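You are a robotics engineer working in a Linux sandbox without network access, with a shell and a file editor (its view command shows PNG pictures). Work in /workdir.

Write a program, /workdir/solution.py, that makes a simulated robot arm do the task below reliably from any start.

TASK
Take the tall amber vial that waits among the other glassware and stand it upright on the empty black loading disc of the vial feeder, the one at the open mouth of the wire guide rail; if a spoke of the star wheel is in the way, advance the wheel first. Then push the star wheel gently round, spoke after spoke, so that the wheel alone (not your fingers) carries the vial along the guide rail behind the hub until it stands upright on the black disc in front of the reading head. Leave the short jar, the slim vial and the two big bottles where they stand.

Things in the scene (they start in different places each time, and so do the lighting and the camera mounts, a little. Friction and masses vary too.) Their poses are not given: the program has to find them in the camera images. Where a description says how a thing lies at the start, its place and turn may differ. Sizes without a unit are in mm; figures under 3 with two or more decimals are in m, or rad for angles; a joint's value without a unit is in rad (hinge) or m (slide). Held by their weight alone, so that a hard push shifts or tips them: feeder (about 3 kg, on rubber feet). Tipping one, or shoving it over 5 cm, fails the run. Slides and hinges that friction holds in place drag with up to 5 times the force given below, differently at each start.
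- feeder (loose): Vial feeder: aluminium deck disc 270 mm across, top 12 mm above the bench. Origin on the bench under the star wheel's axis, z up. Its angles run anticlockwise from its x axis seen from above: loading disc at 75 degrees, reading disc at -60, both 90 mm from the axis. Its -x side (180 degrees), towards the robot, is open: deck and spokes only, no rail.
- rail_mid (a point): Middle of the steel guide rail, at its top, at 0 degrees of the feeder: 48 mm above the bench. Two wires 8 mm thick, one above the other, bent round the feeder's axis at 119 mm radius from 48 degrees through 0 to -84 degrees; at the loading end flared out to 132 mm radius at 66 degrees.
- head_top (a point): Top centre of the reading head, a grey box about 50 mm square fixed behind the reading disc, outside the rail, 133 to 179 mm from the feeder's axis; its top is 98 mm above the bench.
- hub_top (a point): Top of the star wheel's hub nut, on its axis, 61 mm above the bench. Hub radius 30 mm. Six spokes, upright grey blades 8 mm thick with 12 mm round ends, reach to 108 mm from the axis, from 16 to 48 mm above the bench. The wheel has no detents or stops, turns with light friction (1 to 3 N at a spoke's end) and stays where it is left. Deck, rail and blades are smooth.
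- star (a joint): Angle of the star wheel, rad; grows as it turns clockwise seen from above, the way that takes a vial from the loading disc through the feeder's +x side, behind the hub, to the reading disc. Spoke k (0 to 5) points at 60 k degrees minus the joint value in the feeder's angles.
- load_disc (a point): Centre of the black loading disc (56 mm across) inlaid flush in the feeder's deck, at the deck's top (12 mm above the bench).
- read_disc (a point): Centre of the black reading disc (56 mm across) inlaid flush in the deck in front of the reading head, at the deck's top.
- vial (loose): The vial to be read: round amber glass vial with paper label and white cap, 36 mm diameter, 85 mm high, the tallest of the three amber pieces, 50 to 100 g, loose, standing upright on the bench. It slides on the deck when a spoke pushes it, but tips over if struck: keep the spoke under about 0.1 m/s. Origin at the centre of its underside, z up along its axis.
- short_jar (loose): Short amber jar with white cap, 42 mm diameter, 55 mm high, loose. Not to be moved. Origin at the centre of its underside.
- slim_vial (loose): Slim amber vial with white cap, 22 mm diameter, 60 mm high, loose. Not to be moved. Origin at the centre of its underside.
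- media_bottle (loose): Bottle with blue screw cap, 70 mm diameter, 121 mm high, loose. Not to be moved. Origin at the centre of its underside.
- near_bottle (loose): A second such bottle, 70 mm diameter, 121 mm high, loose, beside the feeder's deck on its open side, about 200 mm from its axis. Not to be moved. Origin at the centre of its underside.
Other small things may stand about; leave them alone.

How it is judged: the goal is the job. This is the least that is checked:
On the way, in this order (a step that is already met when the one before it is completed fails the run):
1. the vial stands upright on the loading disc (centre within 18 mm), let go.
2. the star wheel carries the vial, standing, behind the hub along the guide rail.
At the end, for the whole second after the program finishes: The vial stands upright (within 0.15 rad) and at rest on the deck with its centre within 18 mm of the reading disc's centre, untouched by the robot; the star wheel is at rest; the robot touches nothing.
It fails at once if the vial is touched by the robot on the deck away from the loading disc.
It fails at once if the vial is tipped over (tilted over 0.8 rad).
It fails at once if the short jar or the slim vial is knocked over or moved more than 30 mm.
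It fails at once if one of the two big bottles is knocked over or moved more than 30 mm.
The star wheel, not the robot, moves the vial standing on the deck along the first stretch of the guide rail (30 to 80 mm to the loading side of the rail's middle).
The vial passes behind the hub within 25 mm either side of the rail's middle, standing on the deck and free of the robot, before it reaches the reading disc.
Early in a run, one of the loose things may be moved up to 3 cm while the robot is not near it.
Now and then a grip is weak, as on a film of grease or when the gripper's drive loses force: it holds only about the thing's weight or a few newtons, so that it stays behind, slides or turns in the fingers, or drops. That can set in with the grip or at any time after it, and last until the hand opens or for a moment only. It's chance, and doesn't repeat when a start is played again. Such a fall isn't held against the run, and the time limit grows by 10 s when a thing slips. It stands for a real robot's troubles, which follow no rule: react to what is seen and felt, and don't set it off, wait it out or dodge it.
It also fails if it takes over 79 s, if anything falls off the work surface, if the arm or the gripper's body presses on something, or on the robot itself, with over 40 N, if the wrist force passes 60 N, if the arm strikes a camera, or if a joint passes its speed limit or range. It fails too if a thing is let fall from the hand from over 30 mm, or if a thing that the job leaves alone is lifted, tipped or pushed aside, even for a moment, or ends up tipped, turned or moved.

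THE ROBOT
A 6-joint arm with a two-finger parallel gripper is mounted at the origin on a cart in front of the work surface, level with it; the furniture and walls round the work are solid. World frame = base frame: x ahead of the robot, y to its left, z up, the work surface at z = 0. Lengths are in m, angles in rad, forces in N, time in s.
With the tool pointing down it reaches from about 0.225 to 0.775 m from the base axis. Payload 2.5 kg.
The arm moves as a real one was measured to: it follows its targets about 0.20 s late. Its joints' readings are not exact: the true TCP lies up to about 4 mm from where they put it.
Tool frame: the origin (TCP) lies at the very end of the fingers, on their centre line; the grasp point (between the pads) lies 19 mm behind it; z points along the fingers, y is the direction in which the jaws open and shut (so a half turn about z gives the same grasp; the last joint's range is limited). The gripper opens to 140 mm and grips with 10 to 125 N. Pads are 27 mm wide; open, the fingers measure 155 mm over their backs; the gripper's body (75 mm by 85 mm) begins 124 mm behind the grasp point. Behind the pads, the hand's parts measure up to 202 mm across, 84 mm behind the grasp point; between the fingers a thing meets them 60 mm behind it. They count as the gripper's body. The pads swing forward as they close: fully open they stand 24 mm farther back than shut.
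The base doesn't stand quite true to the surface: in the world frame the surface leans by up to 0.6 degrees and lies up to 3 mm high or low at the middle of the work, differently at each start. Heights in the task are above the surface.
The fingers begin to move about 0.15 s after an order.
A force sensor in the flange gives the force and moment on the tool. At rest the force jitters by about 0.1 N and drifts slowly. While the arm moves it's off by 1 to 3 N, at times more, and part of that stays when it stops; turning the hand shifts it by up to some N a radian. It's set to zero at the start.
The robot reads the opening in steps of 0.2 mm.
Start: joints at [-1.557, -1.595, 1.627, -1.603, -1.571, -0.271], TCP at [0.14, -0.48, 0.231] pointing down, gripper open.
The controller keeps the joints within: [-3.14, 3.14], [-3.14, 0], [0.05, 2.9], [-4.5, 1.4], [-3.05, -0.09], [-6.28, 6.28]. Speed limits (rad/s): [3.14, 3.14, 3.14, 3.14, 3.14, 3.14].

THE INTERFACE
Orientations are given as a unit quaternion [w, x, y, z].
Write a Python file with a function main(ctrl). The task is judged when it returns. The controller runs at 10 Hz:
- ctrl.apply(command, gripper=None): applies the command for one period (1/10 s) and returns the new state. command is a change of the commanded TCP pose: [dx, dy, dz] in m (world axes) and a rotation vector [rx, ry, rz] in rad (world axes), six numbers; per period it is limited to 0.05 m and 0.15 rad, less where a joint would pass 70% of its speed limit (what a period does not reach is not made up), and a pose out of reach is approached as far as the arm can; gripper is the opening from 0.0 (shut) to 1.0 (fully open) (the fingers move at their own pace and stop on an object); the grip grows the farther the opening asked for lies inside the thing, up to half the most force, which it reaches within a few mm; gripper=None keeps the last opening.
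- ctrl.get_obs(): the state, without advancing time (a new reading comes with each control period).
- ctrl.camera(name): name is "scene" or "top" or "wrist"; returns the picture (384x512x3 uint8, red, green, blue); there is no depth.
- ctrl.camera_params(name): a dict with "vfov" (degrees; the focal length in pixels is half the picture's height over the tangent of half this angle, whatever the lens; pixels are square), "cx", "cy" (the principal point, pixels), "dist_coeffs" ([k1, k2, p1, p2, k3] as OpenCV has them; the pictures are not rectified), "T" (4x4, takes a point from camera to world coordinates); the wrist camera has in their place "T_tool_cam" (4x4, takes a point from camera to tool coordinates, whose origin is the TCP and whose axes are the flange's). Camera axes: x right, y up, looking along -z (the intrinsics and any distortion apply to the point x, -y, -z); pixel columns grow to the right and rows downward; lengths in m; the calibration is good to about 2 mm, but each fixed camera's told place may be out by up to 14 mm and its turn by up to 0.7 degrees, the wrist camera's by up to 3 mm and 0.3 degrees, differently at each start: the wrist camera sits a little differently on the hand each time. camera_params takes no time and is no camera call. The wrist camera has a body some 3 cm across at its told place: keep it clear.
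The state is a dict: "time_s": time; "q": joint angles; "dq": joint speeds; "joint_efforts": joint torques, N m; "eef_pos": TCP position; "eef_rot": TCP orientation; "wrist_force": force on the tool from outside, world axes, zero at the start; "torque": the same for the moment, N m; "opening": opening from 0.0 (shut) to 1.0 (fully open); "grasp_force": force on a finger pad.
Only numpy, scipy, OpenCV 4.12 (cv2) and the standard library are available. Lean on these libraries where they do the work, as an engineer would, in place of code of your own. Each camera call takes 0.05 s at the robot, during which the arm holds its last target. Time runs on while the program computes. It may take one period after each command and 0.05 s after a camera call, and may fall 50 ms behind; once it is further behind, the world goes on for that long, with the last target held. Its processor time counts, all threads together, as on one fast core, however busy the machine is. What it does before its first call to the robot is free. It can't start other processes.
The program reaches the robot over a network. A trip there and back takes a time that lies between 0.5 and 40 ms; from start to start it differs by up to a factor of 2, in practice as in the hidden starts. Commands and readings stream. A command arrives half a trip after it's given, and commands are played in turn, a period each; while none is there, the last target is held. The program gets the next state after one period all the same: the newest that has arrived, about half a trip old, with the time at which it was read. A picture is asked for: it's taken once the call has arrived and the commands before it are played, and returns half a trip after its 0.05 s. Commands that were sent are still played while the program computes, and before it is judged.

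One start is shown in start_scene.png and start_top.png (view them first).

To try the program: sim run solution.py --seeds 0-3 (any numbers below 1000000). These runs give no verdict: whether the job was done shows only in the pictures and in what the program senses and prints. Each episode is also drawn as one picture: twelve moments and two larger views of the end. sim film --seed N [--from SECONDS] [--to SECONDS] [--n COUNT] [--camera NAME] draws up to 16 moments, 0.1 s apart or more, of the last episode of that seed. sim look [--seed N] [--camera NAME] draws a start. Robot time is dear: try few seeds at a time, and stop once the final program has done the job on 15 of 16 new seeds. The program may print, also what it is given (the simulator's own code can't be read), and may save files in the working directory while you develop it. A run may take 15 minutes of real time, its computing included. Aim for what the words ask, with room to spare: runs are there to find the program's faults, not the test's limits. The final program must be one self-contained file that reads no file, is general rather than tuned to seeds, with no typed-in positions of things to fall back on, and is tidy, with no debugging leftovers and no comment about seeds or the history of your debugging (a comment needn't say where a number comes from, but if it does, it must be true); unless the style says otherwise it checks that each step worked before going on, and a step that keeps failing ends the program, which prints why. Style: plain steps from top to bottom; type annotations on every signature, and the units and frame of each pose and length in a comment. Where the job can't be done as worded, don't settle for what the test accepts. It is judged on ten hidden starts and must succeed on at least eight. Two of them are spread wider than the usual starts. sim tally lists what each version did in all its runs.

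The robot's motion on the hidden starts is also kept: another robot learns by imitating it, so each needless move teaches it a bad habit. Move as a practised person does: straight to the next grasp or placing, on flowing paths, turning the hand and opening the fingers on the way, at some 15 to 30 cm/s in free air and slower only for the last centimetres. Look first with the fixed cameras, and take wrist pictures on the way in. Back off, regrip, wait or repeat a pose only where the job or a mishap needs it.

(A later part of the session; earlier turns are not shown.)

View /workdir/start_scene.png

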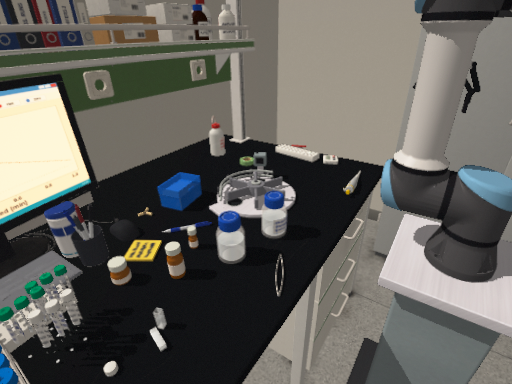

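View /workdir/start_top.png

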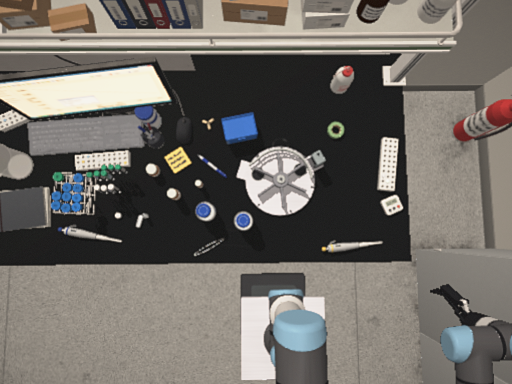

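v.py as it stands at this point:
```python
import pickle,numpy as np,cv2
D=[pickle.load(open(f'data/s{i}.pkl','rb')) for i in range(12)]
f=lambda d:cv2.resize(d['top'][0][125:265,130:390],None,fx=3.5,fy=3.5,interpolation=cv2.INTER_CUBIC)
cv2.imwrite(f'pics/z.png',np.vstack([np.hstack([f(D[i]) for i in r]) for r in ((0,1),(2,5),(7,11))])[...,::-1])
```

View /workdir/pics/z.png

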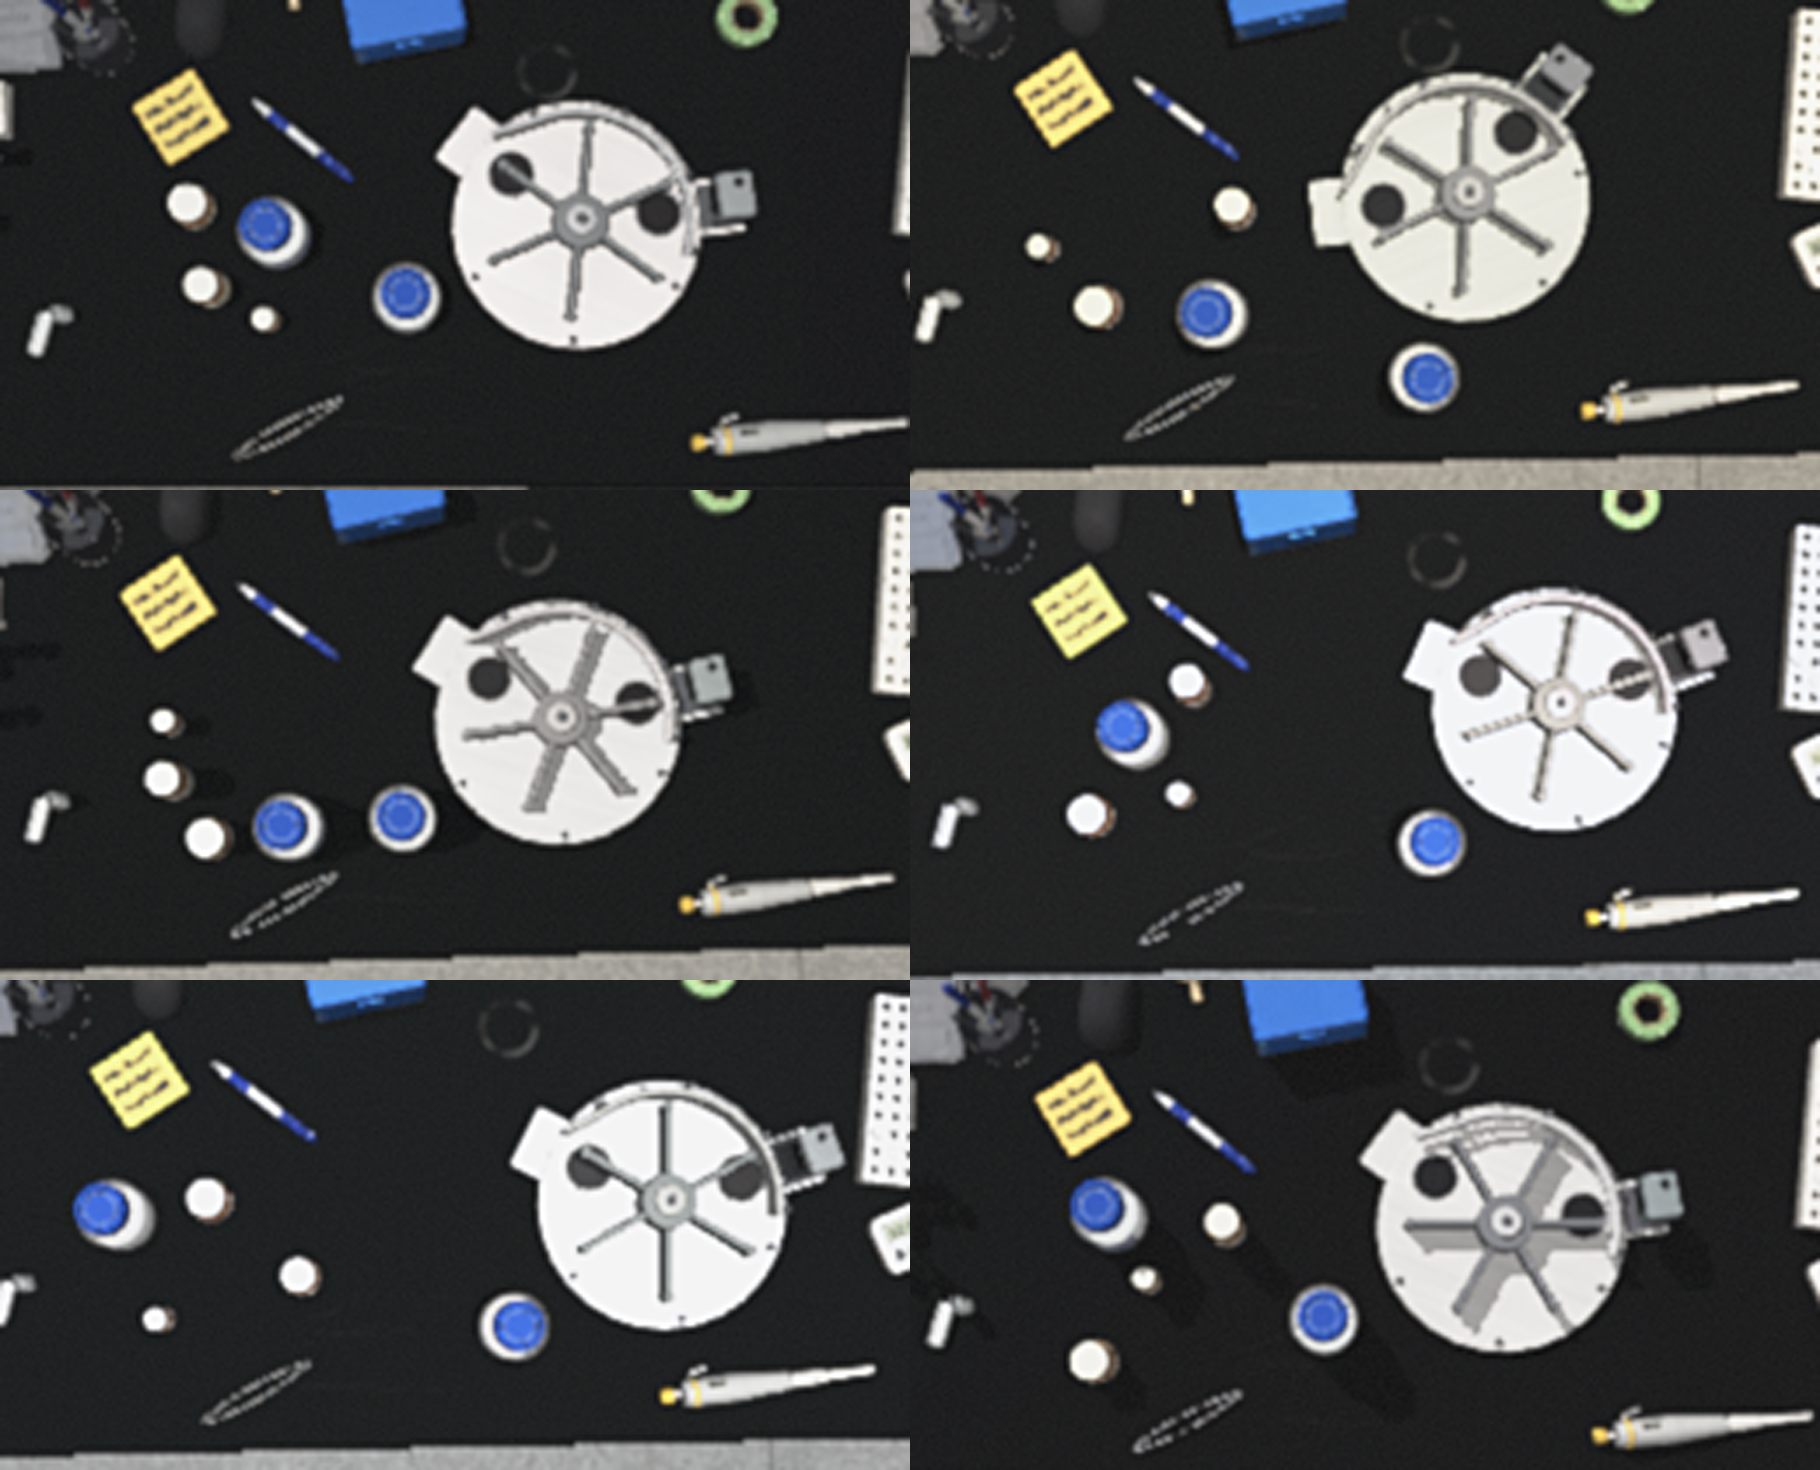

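```bash
cd /workdir; cat > cap2.py <<'E'
import numpy as np, cv2, pickle
from scipy.spatial.transform import Rotation as R
def main(ctrl):
    log=[];pics=[]
    P={n:ctrl.camera_params(n) for n in ("scene","top","wrist")}
    def pic(n):
        a=ctrl.get_obs(); im=ctrl.camera(n); b=ctrl.get_obs(); log.append(b); pics.append((n,im,a,b))
    pic('top');pic('scene')
    o=ctrl.get_obs(); cur=np.r_[o['eef_pos'],np.radians(-73.7)]
    cmds=[]
    def go(t,n,g,every=0):
        nonlocal cur
        s=cur.copy();t=np.array(t)
        for i in range(1,n+1):
            u=i/n;u=u*u*(3-2*u);p=s+(t-s)*u;d=p-cur;cur=p
            log.append(ctrl.apply([*d[:3],0,0,d[3]],g)); cmds.append((log[-1]['time_s'],cur.copy()))
            if every and i%every==0 and i>n*.3: pic('wrist')
        for i in range(6): log.append(ctrl.apply([0]*6,g)); cmds.append((log[-1]['time_s'],cur.copy()))
        pic('wrist')
    go([.45,-.07,.22,0],28,0.0,3); pic('top');pic('scene')
    go([.47,.3,.2,0.3],20,0.5,3)
    go([.47,.3,.15,-.6],12,0.5)
    go([.5,.02,.15,-.6],20,0.26,3)
    k=int(pics[0][1].astype(np.int64).sum()%100000)
    pickle.dump((P,log,pics,cmds),open(f'data/w_{k}.pkl','wb')); print(k)
E
sim run cap2.py --seeds 0-2;sim run cap2.py --seeds 5; sim run cap2.py --seeds 11; ls data
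```

```text
seed 0: ran (13.32 s)
  peaks (forces smoothed over 0.04 s; joint_speed as a share of its limit): {'wrist_N': 1.38, 'joint_speed': 0.34}
  printed:
    73145
seed 1: ran (13.44 s)
  peaks (forces smoothed over 0.04 s; joint_speed as a share of its limit): {'wrist_N': 1.41, 'joint_speed': 0.34}
  printed:
    7556
seed 2: ran (13.53 s)
  peaks (forces smoothed over 0.04 s; joint_speed as a share of its limit): {'wrist_N': 1.43, 'joint_speed': 0.34}
  printed:
    425
seed 0 drawn, picture: /workdir/pics/film_15_0.png
seed 1 drawn, picture: /workdir/pics/film_15_1.png
seed 2 drawn, picture: /workdir/pics/film_15_2.png
3 run
seed 5: ran (13.51 s)
  peaks (forces smoothed over 0.04 s; joint_speed as a share of its limit): {'wrist_N': 1.47, 'joint_speed': 0.34}
  printed:
    98022
seed 5 drawn, picture: /workdir/pics/film_16_5.png
1 run
seed 11: ran (13.26 s)
  peaks (forces smoothed over 0.04 s; joint_speed as a share of its limit): {'wrist_N': 1.36, 'joint_speed': 0.34}
  printed:
    51116
seed 11 drawn, picture: /workdir/pics/film_17_11.png
1 run
s0.pkl
s1.pkl
s10.pkl
s11.pkl
s2.pkl
s3.pkl
s4.pkl
s5.pkl
s6.pkl
s7.pkl
s8.pkl
s9.pkl
w_425.pkl
w_51116.pkl
w_73145.pkl
w_7556.pkl
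w_98022.pkl
```

```bash
cd /workdir/data; mv w_73145.pkl w0.pkl; mv w_7556.pkl w1.pkl; mv w_425.pkl w2.pkl; mv w_98022.pkl w5.pkl; mv w_51116.pkl w11.pkl; cd ..; cat > v.py <<'E'
import pickle,numpy as np,cv2
np.set_printoptions(precision=4,suppress=True)
rows=[]
for s in (0,2,5,11):
    P,log,pics,cmds=pickle.load(open(f'data/w{s}.pkl','rb'))
    if s==0:
        for i,(n,im,a,b) in enumerate(pics): print(i,n,a['time_s'],b['time_s'],a['eef_pos'],b['eef_pos'],round(b['opening'],2))
        print([(o['time_s'],round(o['opening'],2)) for o in log[:40]])
    rows.append(np.hstack([pics[i][1] for i in (9,17,18,-1)]))
cv2.imwrite('pics/z.png',np.vstack(rows)[...,::-1])
cv2.imwrite('pics/y.png',np.vstack([np.hstack([pics[i][1] for i in r]) for r in ((4,5,6),(10,11,13))])[...,::-1])
E
python3 v.py
```

View /workdir/pics/z.png

View /workdir/pics/y.png

```text
0 top 0.0 0.0583 [ 0.1405 -0.4798  0.2312] [ 0.1405 -0.4799  0.2312] 1.0
1 scene 0.0583 0.1333 [ 0.1405 -0.4799  0.2312] [ 0.1405 -0.4799  0.2312] 1.0
2 wrist 1.0333 1.1 [ 0.1899 -0.4153  0.2296] [ 0.1984 -0.4041  0.2293] 0.0
3 wrist 1.4 1.475 [ 0.2326 -0.3591  0.2279] [ 0.2436 -0.3447  0.2276] 0.0
4 wrist 1.775 1.8417 [ 0.2806 -0.2958  0.2262] [ 0.291  -0.2823  0.2258] 0.0
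5 wrist 2.1417 2.2167 [ 0.3297 -0.2309  0.2244] [ 0.3409 -0.2161  0.2239] 0.0
6 wrist 2.5167 2.5833 [ 0.3756 -0.1698  0.2228] [ 0.3843 -0.1583  0.2225] 0.0
7 wrist 2.8833 2.9583 [ 0.4136 -0.1189  0.2214] [ 0.4209 -0.1092  0.2211] 0.0
8 wrist 3.2583 3.325 [ 0.4396 -0.084   0.2204] [ 0.4429 -0.0795  0.2203] 0.0
9 wrist 4.025 4.0917 [ 0.45 -0.07  0.22] [ 0.45 -0.07  0.22] 0.0
10 top 4.0917 4.1667 [ 0.45 -0.07  0.22] [ 0.45 -0.07  0.22] 0.0
11 scene 4.1667 4.2333 [ 0.45 -0.07  0.22] [ 0.45 -0.07  0.22] 0.0
12 wrist 5.1333 5.2083 [0.4565 0.0348 0.2143] [0.4576 0.0537 0.2134] 0.5
13 wrist 5.5083 5.575 [0.461  0.1164 0.2101] [0.462  0.1335 0.2091] 0.5
14 wrist 5.875 5.95 [0.4652 0.196  0.2058] [0.4661 0.2129 0.2049] 0.5
15 wrist 6.25 6.3167 [0.4682 0.2608 0.2023] [0.4688 0.2707 0.2017] 0.5
16 wrist 7.1167 7.1833 [0.47 0.3  0.2 ] [0.47 0.3  0.2 ] 0.5
17 wrist 8.9833 9.0583 [0.47   0.3    0.1501] [0.47 0.3  0.15] 0.5
18 wrist 9.9583 10.025 [0.4789 0.2205 0.1501] [0.4804 0.2077 0.1501] 0.26
19 wrist 10.325 10.4 [0.4856 0.1588 0.15  ] [0.4872 0.1442 0.15  ] 0.26
20 wrist 10.7 10.7667 [0.492  0.0983 0.15  ] [0.4932 0.0869 0.15  ] 0.26
21 wrist 11.0667 11.1417 [0.497  0.0497 0.15  ] [0.4979 0.0412 0.15  ] 0.26
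22 wrist 11.9417 12.0083 [0.5  0.02 0.15] [0.5  0.02 0.15] 0.26
[(0.0583, 1.0), (0.1333, 1.0), (0.2333, 1.0), (0.3333, 0.96), (0.4333, 0.78), (0.5333, 0.6), (0.6333, 0.42), (0.7333, 0.24), (0.8333, 0.07), (0.9333, 0.0), (1.0333, 0.0), (1.1, 0.0), (1.2, 0.0), (1.3, 0.0), (1.4, 0.0), (1.475, 0.0), (1.575, 0.0), (1.675, 0.0), (1.775, 0.0), (1.8417, 0.0), (1.9417, 0.0), (2.0417, 0.0), (2.1417, 0.0), (2.2167, 0.0), (2.3167, 0.0), (2.4167, 0.0), (2.5167, 0.0), (2.5833, 0.0), (2.6833, 0.0), (2.7833, 0.0), (2.8833, 0.0), (2.9583, 0.0), (3.0583, 0.0), (3.1583, 0.0), (3.2583, 0.0), (3.325, 0.0), (3.425, 0.0), (3.525, 0.0), (3.625, 0.0), (3.725, 0.0)]
```

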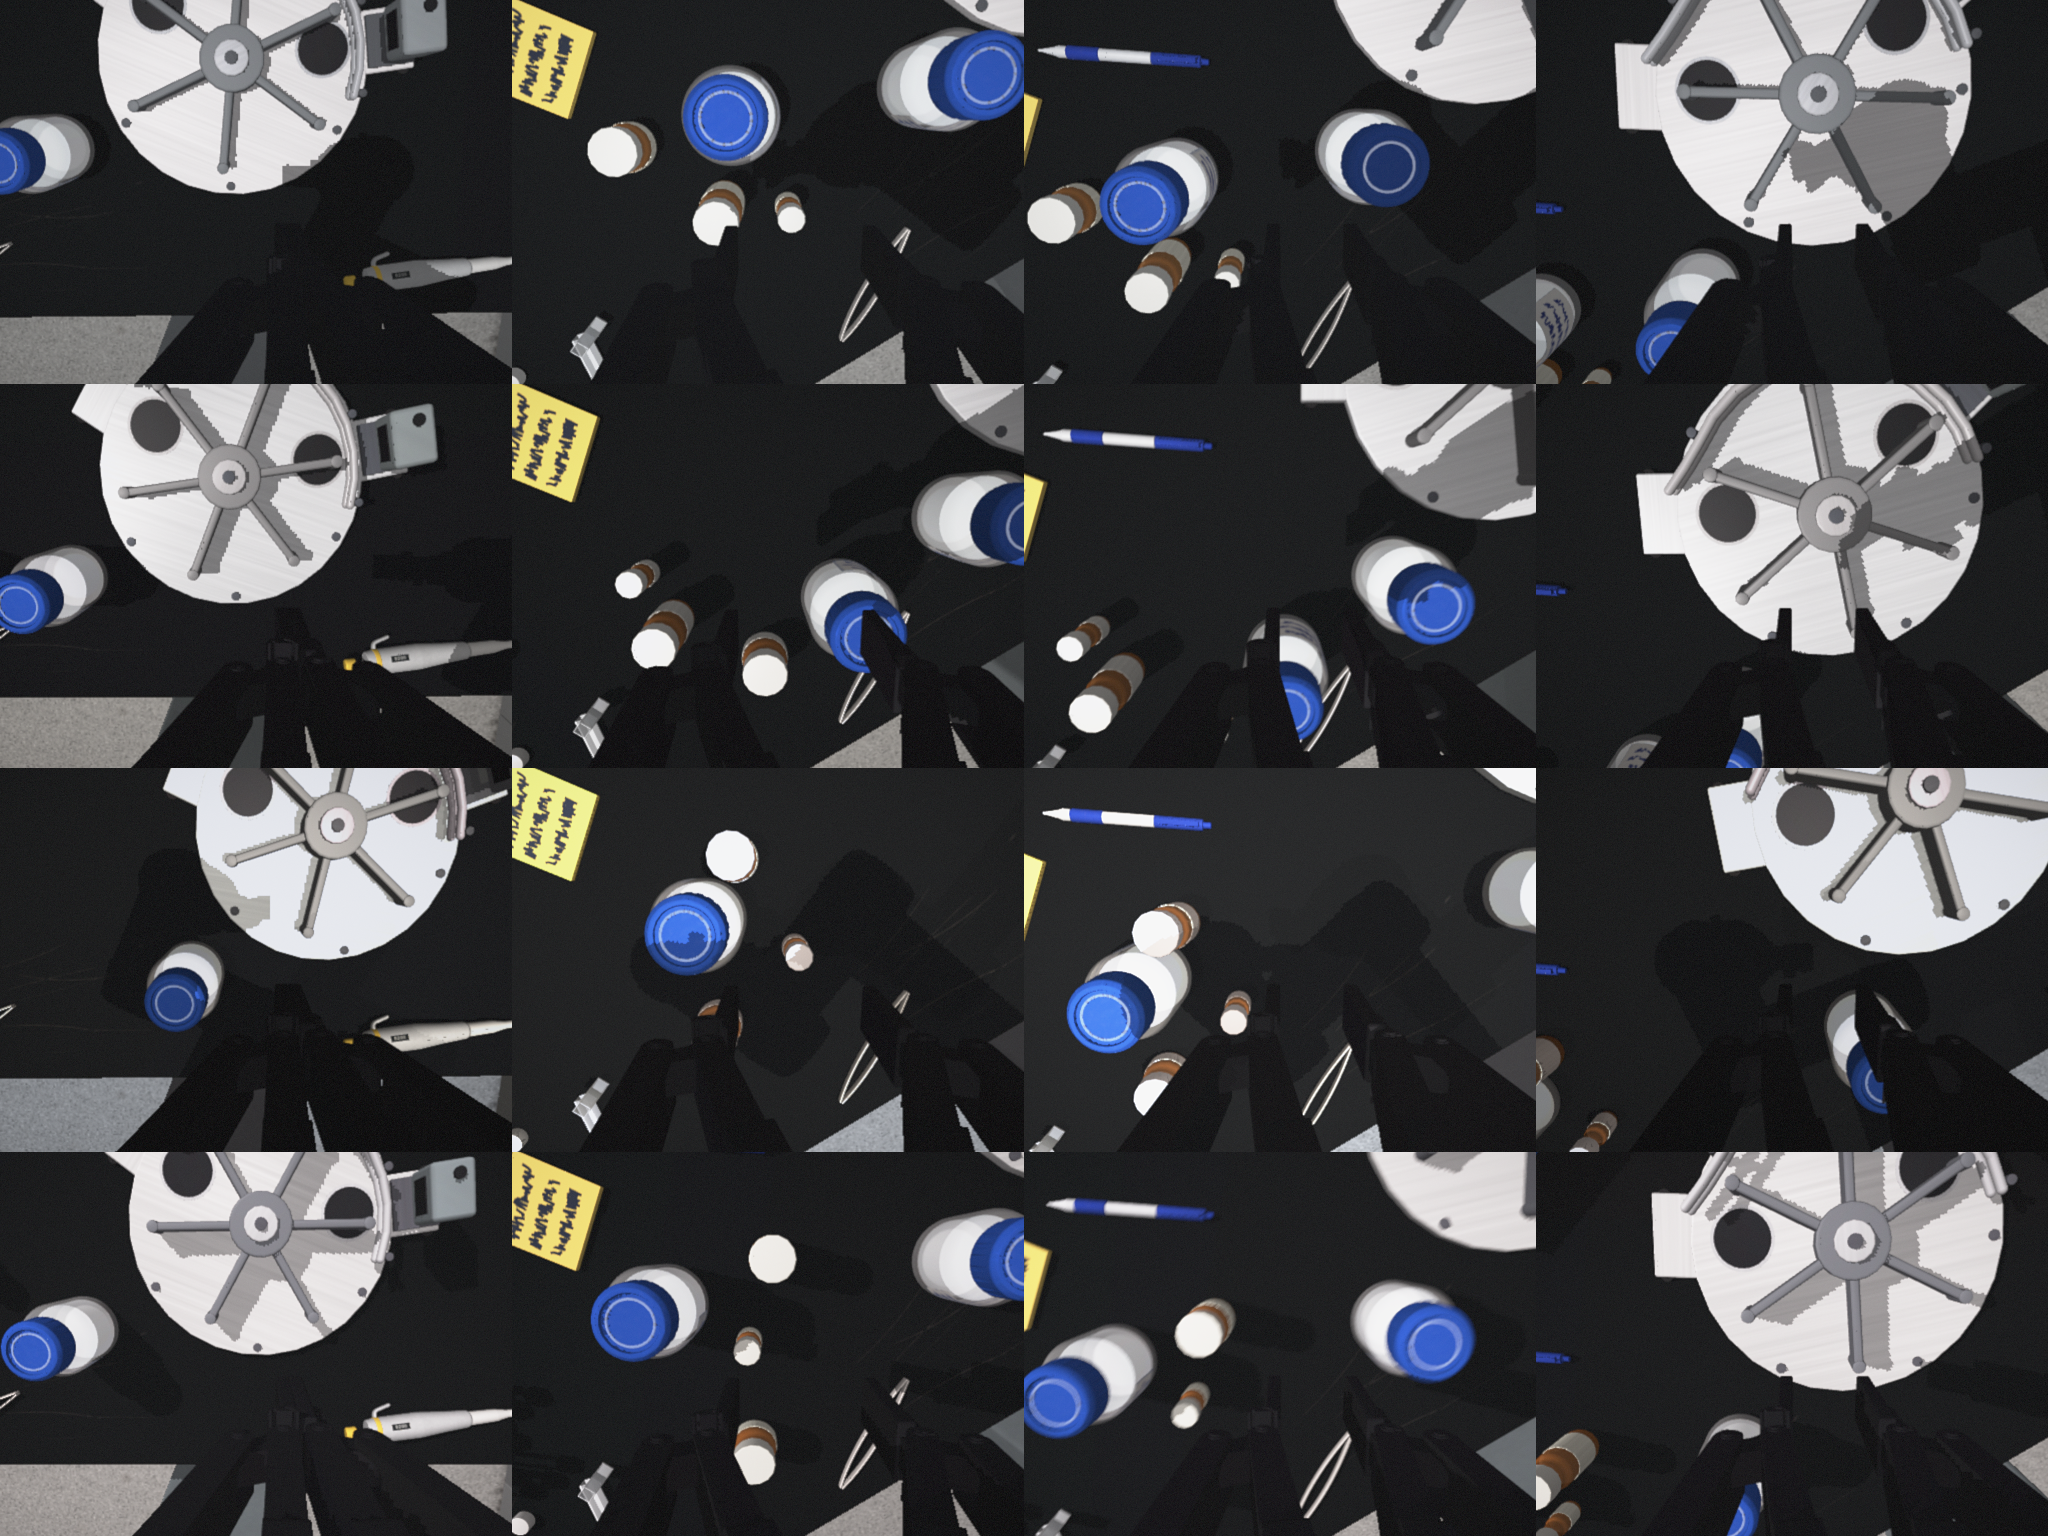

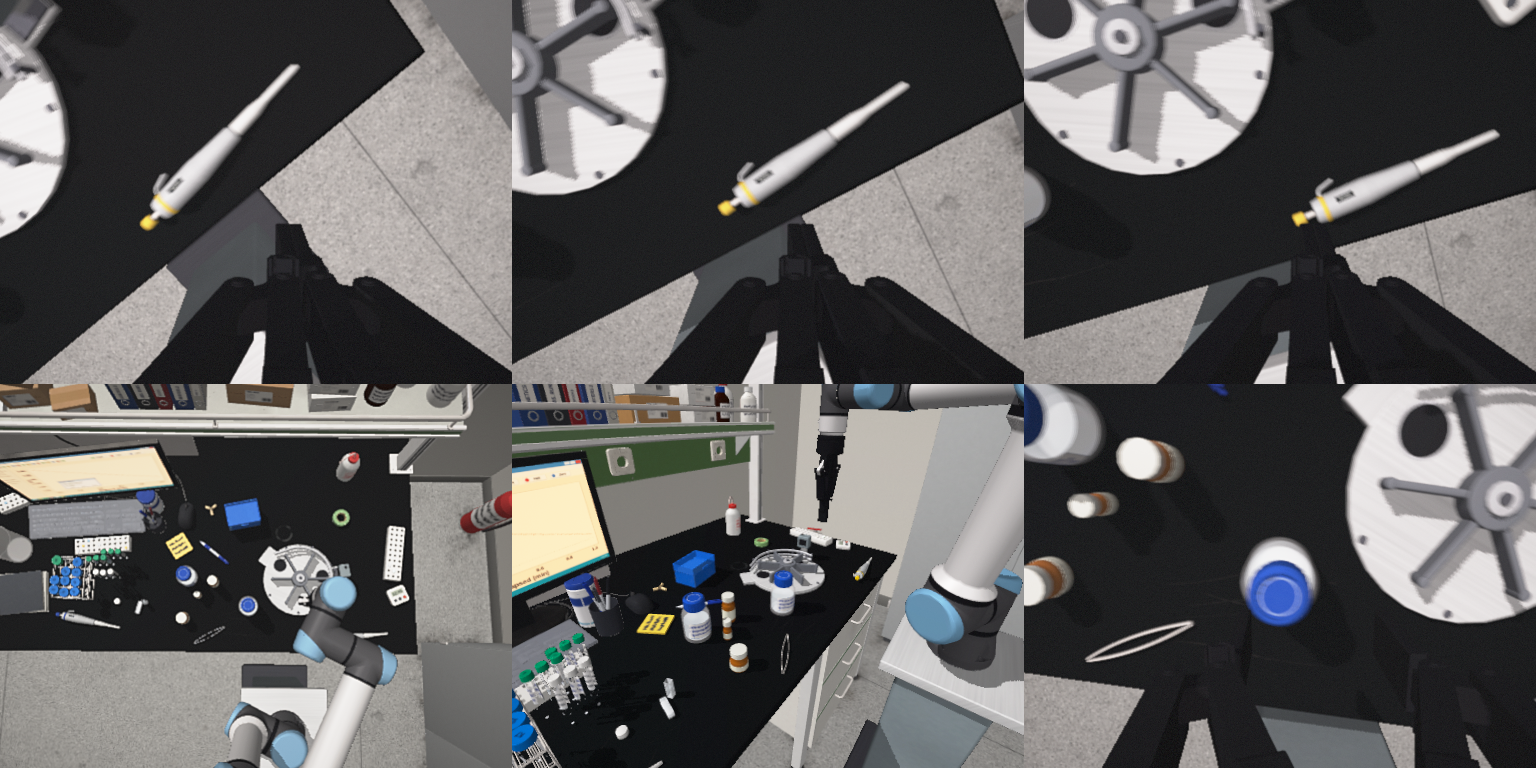

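```bash
cd /workdir; cat > per.py <<'E'
from __future__ import annotations
from dataclasses import dataclass, replace
from typing import Any
import cv2
import numpy as np
from scipy.spatial.transform import Rotation
cv2.setNumThreads(1)
Array=np.ndarray
DEG=np.pi/180
DECK_RADIUS=0.135; DECK_Z=0.012; DISC_RADIUS=0.028; DISC_ORBIT=0.09; LOAD_ANGLE=75*DEG; READ_ANGLE=-60*DEG; PITCH=60*DEG; SPOKE_Z=0.048
def unit(a): return np.stack([np.cos(a),np.sin(a)],-1)
def wrap(a,period=2*np.pi): return (a+period/2)%period-period/2
class View:
    def __init__(self,image,params,pose):
        self.image=image; self.grey=cv2.cvtColor(image,cv2.COLOR_RGB2GRAY).astype(np.float32)
        self.rot=pose[:3,:3]*[1,-1,-1]; self.pos=pose[:3,3].copy()
        f=image.shape[0]/2/np.tan(params['vfov']*DEG/2)
        self.K=np.array([[f,0,params['cx']],[0,f,params['cy']],[0,0,1]]); self.dist=np.asarray(params['dist_coeffs'],float)
    def project(self,xy,z):
        c=(xy-self.pos[:2])@self.rot[:2]+np.multiply.outer(z-self.pos[2],self.rot[2])
        n=c[...,:2]/c[...,2:]; r2=(n*n).sum(-1,keepdims=True)
        return n*(1+self.dist[0]*r2+self.dist[1]*r2*r2)*self.K[0,0]+self.K[:2,2]
    def ray(self,px):
        n=cv2.undistortPoints(np.array(px,float).reshape(1,1,2),self.K,self.dist).ravel()
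        return self.rot@[*n,1]
    def locate(self,px,z):
        d=self.ray(px); return (self.pos+d*(z-self.pos[2])/d[2])[:2]
    def sample(self,xy,z,layer=None):
        return cv2.remap(self.grey if layer is None else layer,self.project(xy,z).astype(np.float32),None,cv2.INTER_LINEAR,borderValue=(np.nan,)*3)
def grid(lo,hi,step):
    return np.stack(np.meshgrid(np.arange(lo[0],hi[0],step),np.arange(lo[1],hi[1],step),indexing='ij'),-1)
def edges(view,points,normals,z,reach):
    """falling along normal"""
    step=0.5*(view.pos[2]-z)/view.K[0,0]
    t=np.arange(-reach-2*step,reach+2.5*step,step)
    prof=np.sqrt(view.sample(points[:,None]+t[:,None]*normals[:,None],z))**2
    fall=np.nan_to_num(prof[:,:-2]-prof[:,2:])
    fall=cv2.GaussianBlur(fall,(3,1),0)
    i=fall[:,1:-1].argmax(1)+1; r=np.arange(len(i))
    a,b,c=fall[r,i-1],fall[r,i],fall[r,i+1]
    ok=(b>8)&(b>a)&(b>=c)&np.isfinite(prof).all(1)
    off=t[i+1]+step*0.5*(a-c)/np.minimum(a-2*b+c,-1e-6)
    return points+off[:,None]*normals,ok
def coarse_feeder(top):
    step=.005; g=grid((.2,-.6),(.95,.7),step)
    br=(np.nan_to_num(top.sample(g,DECK_Z))>110).astype(np.float32)
    r=np.linalg.norm(grid((-.16,-.16),(.161,.161),step),axis=-1)
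    a=(r<DECK_RADIUS);b=(r>DECK_RADIUS)&(r<.16)
    s=cv2.filter2D(br,-1,a/a.sum()-b/b.sum())
    c=g[np.unravel_index(s.argmax(),s.shape)]
    return c,s.max()
def coarse_yaw(v,c):
    yaws=np.arange(-180,180,2)*DEG
    patch=np.concatenate([r*unit(np.arange(8)*np.pi/4) for r in (.01,.02)])
    s=sum(v.sample((c+DISC_ORBIT*unit(yaws+a))[:,None]+patch,DECK_Z).mean(1) for a in (LOAD_ANGLE,READ_ANGLE))
    return yaws[np.nanargmin(s)]
from scipy.optimize import least_squares
def fit_deck(v,c,yaw,reaches):
    rim=np.arange(96,272,3)*DEG; ring=unit(np.arange(0,360,12)*DEG)
    nrm=np.concatenate([unit(rim),-ring,-ring])
    pts=np.concatenate([(DECK_RADIUS-.0006)*unit(rim)]+[DISC_ORBIT*unit(a)+DISC_RADIUS*ring for a in (LOAD_ANGLE,READ_ANGLE)])
    scale=1.
    px=v.pos[2]/v.K[0,0]
    for reach in reaches:
        R=np.array([unit(yaw),unit(yaw+np.pi/2)])
        p=scale*pts@R;n=nrm@R
        e,ok=edges(v,c+p,n,DECK_Z,reach)
        d=((e-c-p)*n).sum(1)[ok]
        J=np.c_[n,p[:,0]*n[:,1]-p[:,1]*n[:,0],(p*n).sum(1)][ok]
        if ok.sum()<10: return c,yaw,0,[0]
        s=least_squares(lambda x:J@x-d,np.zeros(4),jac=lambda x:J.copy(),loss='cauchy',f_scale=max(reach/6,px/2),x_scale='jac',ftol=1e-3)
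        c=c+s.x[:2];yaw+=s.x[2];scale*=1+s.x[3]
    good=np.zeros(len(pts),bool);good[ok]=abs(s.fun)<1.5*px
    return v.pos[:2]+(c-v.pos[:2])/scale,yaw,v.pos[2]+(DECK_Z-v.pos[2])/scale,[int(good[:len(rim)].sum()),int(good[-60:-30].sum()),int(good[-30:].sum())]
def spoke_score(v,c,dz=0):
    ang=np.arange(0,360,.5)*DEG
    px=(v.pos[2]-SPOKE_Z)/v.K[0,0]
    along=np.linspace(.036,.094,12)
    k=unit(np.arange(-120,121,30)*DEG)
    pts=np.concatenate([np.c_[along,0*along+.004],np.c_[along,0*along-.004],[.103,0]+.006*k])
    n=np.concatenate([np.tile([0,1],(12,1)),np.tile([0,-1],(12,1)),k])
    R=np.stack([unit(ang),unit(ang+np.pi/2)],1)
    d=v.sample(c+(pts+.8*px*n)@R,SPOKE_Z+dz)-v.sample(c+(pts-.8*px*n)@R,SPOKE_Z+dz)
    d=np.sqrt(np.abs(np.nan_to_num(d)))
    s=np.sqrt(d[:,:12].mean(1)*d[:,12:24].mean(1))+.5*d[:,24:].mean(1)
    s=s.reshape(6,-1).sum(0)
    return ang[s.argmax()],s
def tool(o):
    T=np.eye(4);T[:3,:3]=Rotation.from_quat(np.roll(o['eef_rot'],-1)).as_matrix();T[:3,3]=o['eef_pos'];return T
E
cat > t1.py <<'E'
from per import *
import pickle,time
np.set_printoptions(precision=4,suppress=True)
ims=[]
for s in (0,1,2,5,11):
    P,log,pics,cmds=pickle.load(open(f'data/w{s}.pkl','rb'))
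    top=View(pics[0][1],P['top'],P['top']['T'])
    t=time.time();c,q=coarse_feeder(top);y=coarse_yaw(top,c);c,y,z,g=fit_deck(top,c,y,(.012,.007));a,_=spoke_score(top,c,z-DECK_Z)
    print(s,'top',c,round(y/DEG,1),round(z,4),g,a/DEG,q,time.time()-t)
    for i in (6,7,8,9,12,20,21,22):
        n,im,oa,ob=pics[i];v=View(im,P['wrist'],tool(ob)@P['wrist']['T_tool_cam'])
        t=time.time();c2,y2,z2,g=fit_deck(v,c,y,(.03,.015,.006,.003));a,sc=spoke_score(v,c2,z2-DECK_Z)
        print('  ',i,c2,round(y2/DEG,1),round(z2,4),g,round(a/DEG,1),'vel',((ob['eef_pos']-oa['eef_pos'])/(ob['time_s']-oa['time_s']))[:2],round(ob['time_s']-oa['time_s'],3),round(time.time()-t,3))
        if i in(9,22) and s!=1:
            g=grid(c2-.13,c2+.13,.0005)[:519,:519]; r=np.nan_to_num(v.sample(g,SPOKE_Z+z2-DECK_Z,im.astype(np.float32))).astype(np.uint8)
            for k in range(6):
                for rr in (.05,.08,.102,.108,.114):
                    p=(.13+rr*unit(a+k*PITCH))/.0005; cv2.circle(r,(round(p[1]),round(p[0])),1,(255,0,0),-1)
            ims.append(r)
cv2.imwrite('pics/z.png',np.vstack([np.hstack(ims[0::2]),np.hstack(ims[1::2])])[...,::-1])
E
python3 t1.py
```

View /workdir/pics/z.png

```text
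0 top [ 0.5719 -0.0299] -19.8 0.0295 [59, 18, 22] 54.5 0.76404005 0.012896537780761719
   6 [0.5674 0.0027] -8.6 -0.0457 [20, 2, 1] 51.0 vel [0.1307 0.1727] 0.067 0.011
   7 [ 0.5732 -0.0219] -20.9 0.0251 [50, 9, 11] 55.0 vel [0.0973 0.1292] 0.075 0.007
   8 [ 0.5722 -0.0275] -21.5 0.0248 [50, 7, 12] 56.5 vel [0.0498 0.0663] 0.067 0.007
   9 [ 0.5686 -0.0305] -19.6 0.0178 [57, 1, 15] 54.5 vel [0.0004 0.    ] 0.067 0.006
   12 [ 0.5698 -0.0164] -19.1 0.0144 [59, 3, 15] 55.0 vel [0.0152 0.2517] 0.075 0.007
   20 [ 0.5693 -0.0371] -24.8 0.0146 [54, 10, 0] 54.5 vel [ 0.019  -0.1707] 0.067 0.007
   21 [ 0.5694 -0.0351] -20.0 0.0162 [59, 10, 9] 54.5 vel [ 0.0119 -0.1122] 0.075 0.007
   22 [ 0.5687 -0.0288] -19.9 0.0163 [55, 12, 12] 54.5 vel [-0.     -0.0001] 0.067 0.006
1 top [ 0.5568 -0.0147] 24.0 0.0166 [59, 20, 17] 56.0 0.7828891 0.008985519409179688
   6 [ 0.5712 -0.0169] 27.9 0.0143 [49, 6, 0] 58.0 vel [0.1303 0.1723] 0.075 0.006
   7 [ 0.5713 -0.0212] 24.0 0.0139 [53, 11, 0] 57.5 vel [0.0975 0.1289] 0.075 0.006
   8 [ 0.5701 -0.0262] 23.7 0.0144 [57, 13, 2] 57.0 vel [0.05   0.0674] 0.075 0.006
   9 [ 0.5681 -0.0308] 23.1 0.0144 [59, 11, 6] 56.0 vel [-0.0002 -0.0001] 0.083 0.006
   12 [ 0.5696 -0.0169] 23.5 0.013 [59, 16, 9] 57.0 vel [0.0148 0.2512] 0.075 0.006
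   20 [ 0.57   -0.0398] 18.3 0.0117 [42, 10, 0] 56.0 vel [ 0.0185 -0.1699] 0.083 0.008
   21 [ 0.5699 -0.0353] 22.7 0.0132 [48, 14, 0] 56.0 vel [ 0.0119 -0.1124] 0.075 0.007
   22 [ 0.5697 -0.0298] 18.7 0.0141 [47, 10, 3] 56.5 vel [-0.0001 -0.0002] 0.075 0.007
2 top [ 0.5472 -0.022 ] -22.2 0.0316 [59, 20, 17] 37.5 0.7732071 0.007612943649291992
   6 [ 0.5427 -0.0151] -16.9 0.0204 [46, 11, 7] 41.5 vel [0.1302 0.1716] 0.083 0.007
   7 [ 0.5417 -0.017 ] -19.6 0.0123 [59, 14, 12] 39.5 vel [0.0966 0.128 ] 0.083 0.006
   8 [ 0.5404 -0.0227] -20.5 0.0122 [59, 16, 14] 39.0 vel [0.0492 0.0663] 0.083 0.006
   9 [ 0.538  -0.0278] -21.0 0.0119 [59, 16, 10] 38.0 vel [-0.0003  0.0005] 0.075 0.006
   12 [ 0.54   -0.0104] -20.6 0.0119 [57, 13, 9] 38.5 vel [0.0147 0.2517] 0.083 0.007
   20 [ 0.5387 -0.0354] -16.4 0.0122 [47, 10, 7] 38.0 vel [ 0.0186 -0.1692] 0.083 0.007
   21 [ 0.5381 -0.0319] -16.6 0.0117 [55, 9, 10] 38.0 vel [ 0.0117 -0.1111] 0.083 0.006
   22 [ 0.5372 -0.0252] -21.0 0.0112 [50, 12, 9] 38.5 vel [ 0.0004 -0.0002] 0.075 0.006
5 top [ 0.56   -0.1243] -14.0 0.0157 [59, 22, 15] 47.0 0.81941885 0.009543895721435547
   6 [ 0.5744 -0.1144] -82253563017101.3 0.013 [47, 4, 0] 49.5 vel [0.1302 0.1707] 0.075 0.009
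   7 [ 0.5741 -0.1178] -11.1 0.0103 [59, 10, 0] 49.0 vel [0.0974 0.1291] 0.075 0.007
   8 [ 0.5742 -0.1214] -9.2 0.0177 [48, 10, 7] 46.5 vel [0.0505 0.0677] 0.075 0.007
   9 [ 0.5695 -0.1268] -12.0 0.0108 [59, 9, 2] 47.5 vel [-0.0002 -0.0004] 0.075 0.007
   12 [ 0.5713 -0.1109] -12.4 0.0065 [47, 11, 1] 48.0 vel [0.0151 0.2519] 0.083 0.008
   20 [ 0.5679 -0.129 ] 1.0712903883297952e+16 0 [0] 50.5 vel [ 0.0185 -0.1705] 0.075 0.008
   21 [ 0.5675 -0.1329] -12.9 0.007 [38, 11, 0] 47.5 vel [ 0.0115 -0.1126] 0.075 0.008
   22 [ 0.5674 -0.1272] -12.8 0.0085 [43, 14, 0] 47.5 vel [ 0.0001 -0.0004] 0.075 0.008
11 top [ 0.5392 -0.0552] -24.9 0.021 [59, 16, 18] 33.0 0.79797816 0.008844137191772461
   6 [ 0.5609 -0.0452] -19.6 0.021 [50, 5, 5] 35.0 vel [0.1308 0.1733] 0.067 0.007
   7 [ 0.5622 -0.0489] -20.4 0.0189 [59, 5, 4] 34.5 vel [0.0977 0.1303] 0.067 0.007
   8 [ 0.5594 -0.0529] -23.1 0.0115 [59, 10, 11] 31.0 vel [0.0502 0.0673] 0.067 0.007
   9 [ 0.5568 -0.0583] -23.8 0.0108 [59, 11, 13] 31.0 vel [-0.0006  0.    ] 0.067 0.007
   12 [ 0.5611 -0.0393] -25.5 0.0199 [59, 4, 6] 28.5 vel [0.0146 0.2522] 0.067 0.008
   20 [ 0.5574 -0.0638] -24.3 0.0117 [45, 7, 0] 31.0 vel [ 0.0186 -0.1713] 0.067 0.007
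   21 [ 0.5572 -0.0615] -19.0 0.0124 [59, 8, 3] 31.0 vel [ 0.0118 -0.1131] 0.067 0.007
   22 [ 0.5559 -0.0554] -19.3 0.0107 [55, 9, 8] 30.5 vel [-0.0002 -0.0004] 0.067 0.007
```

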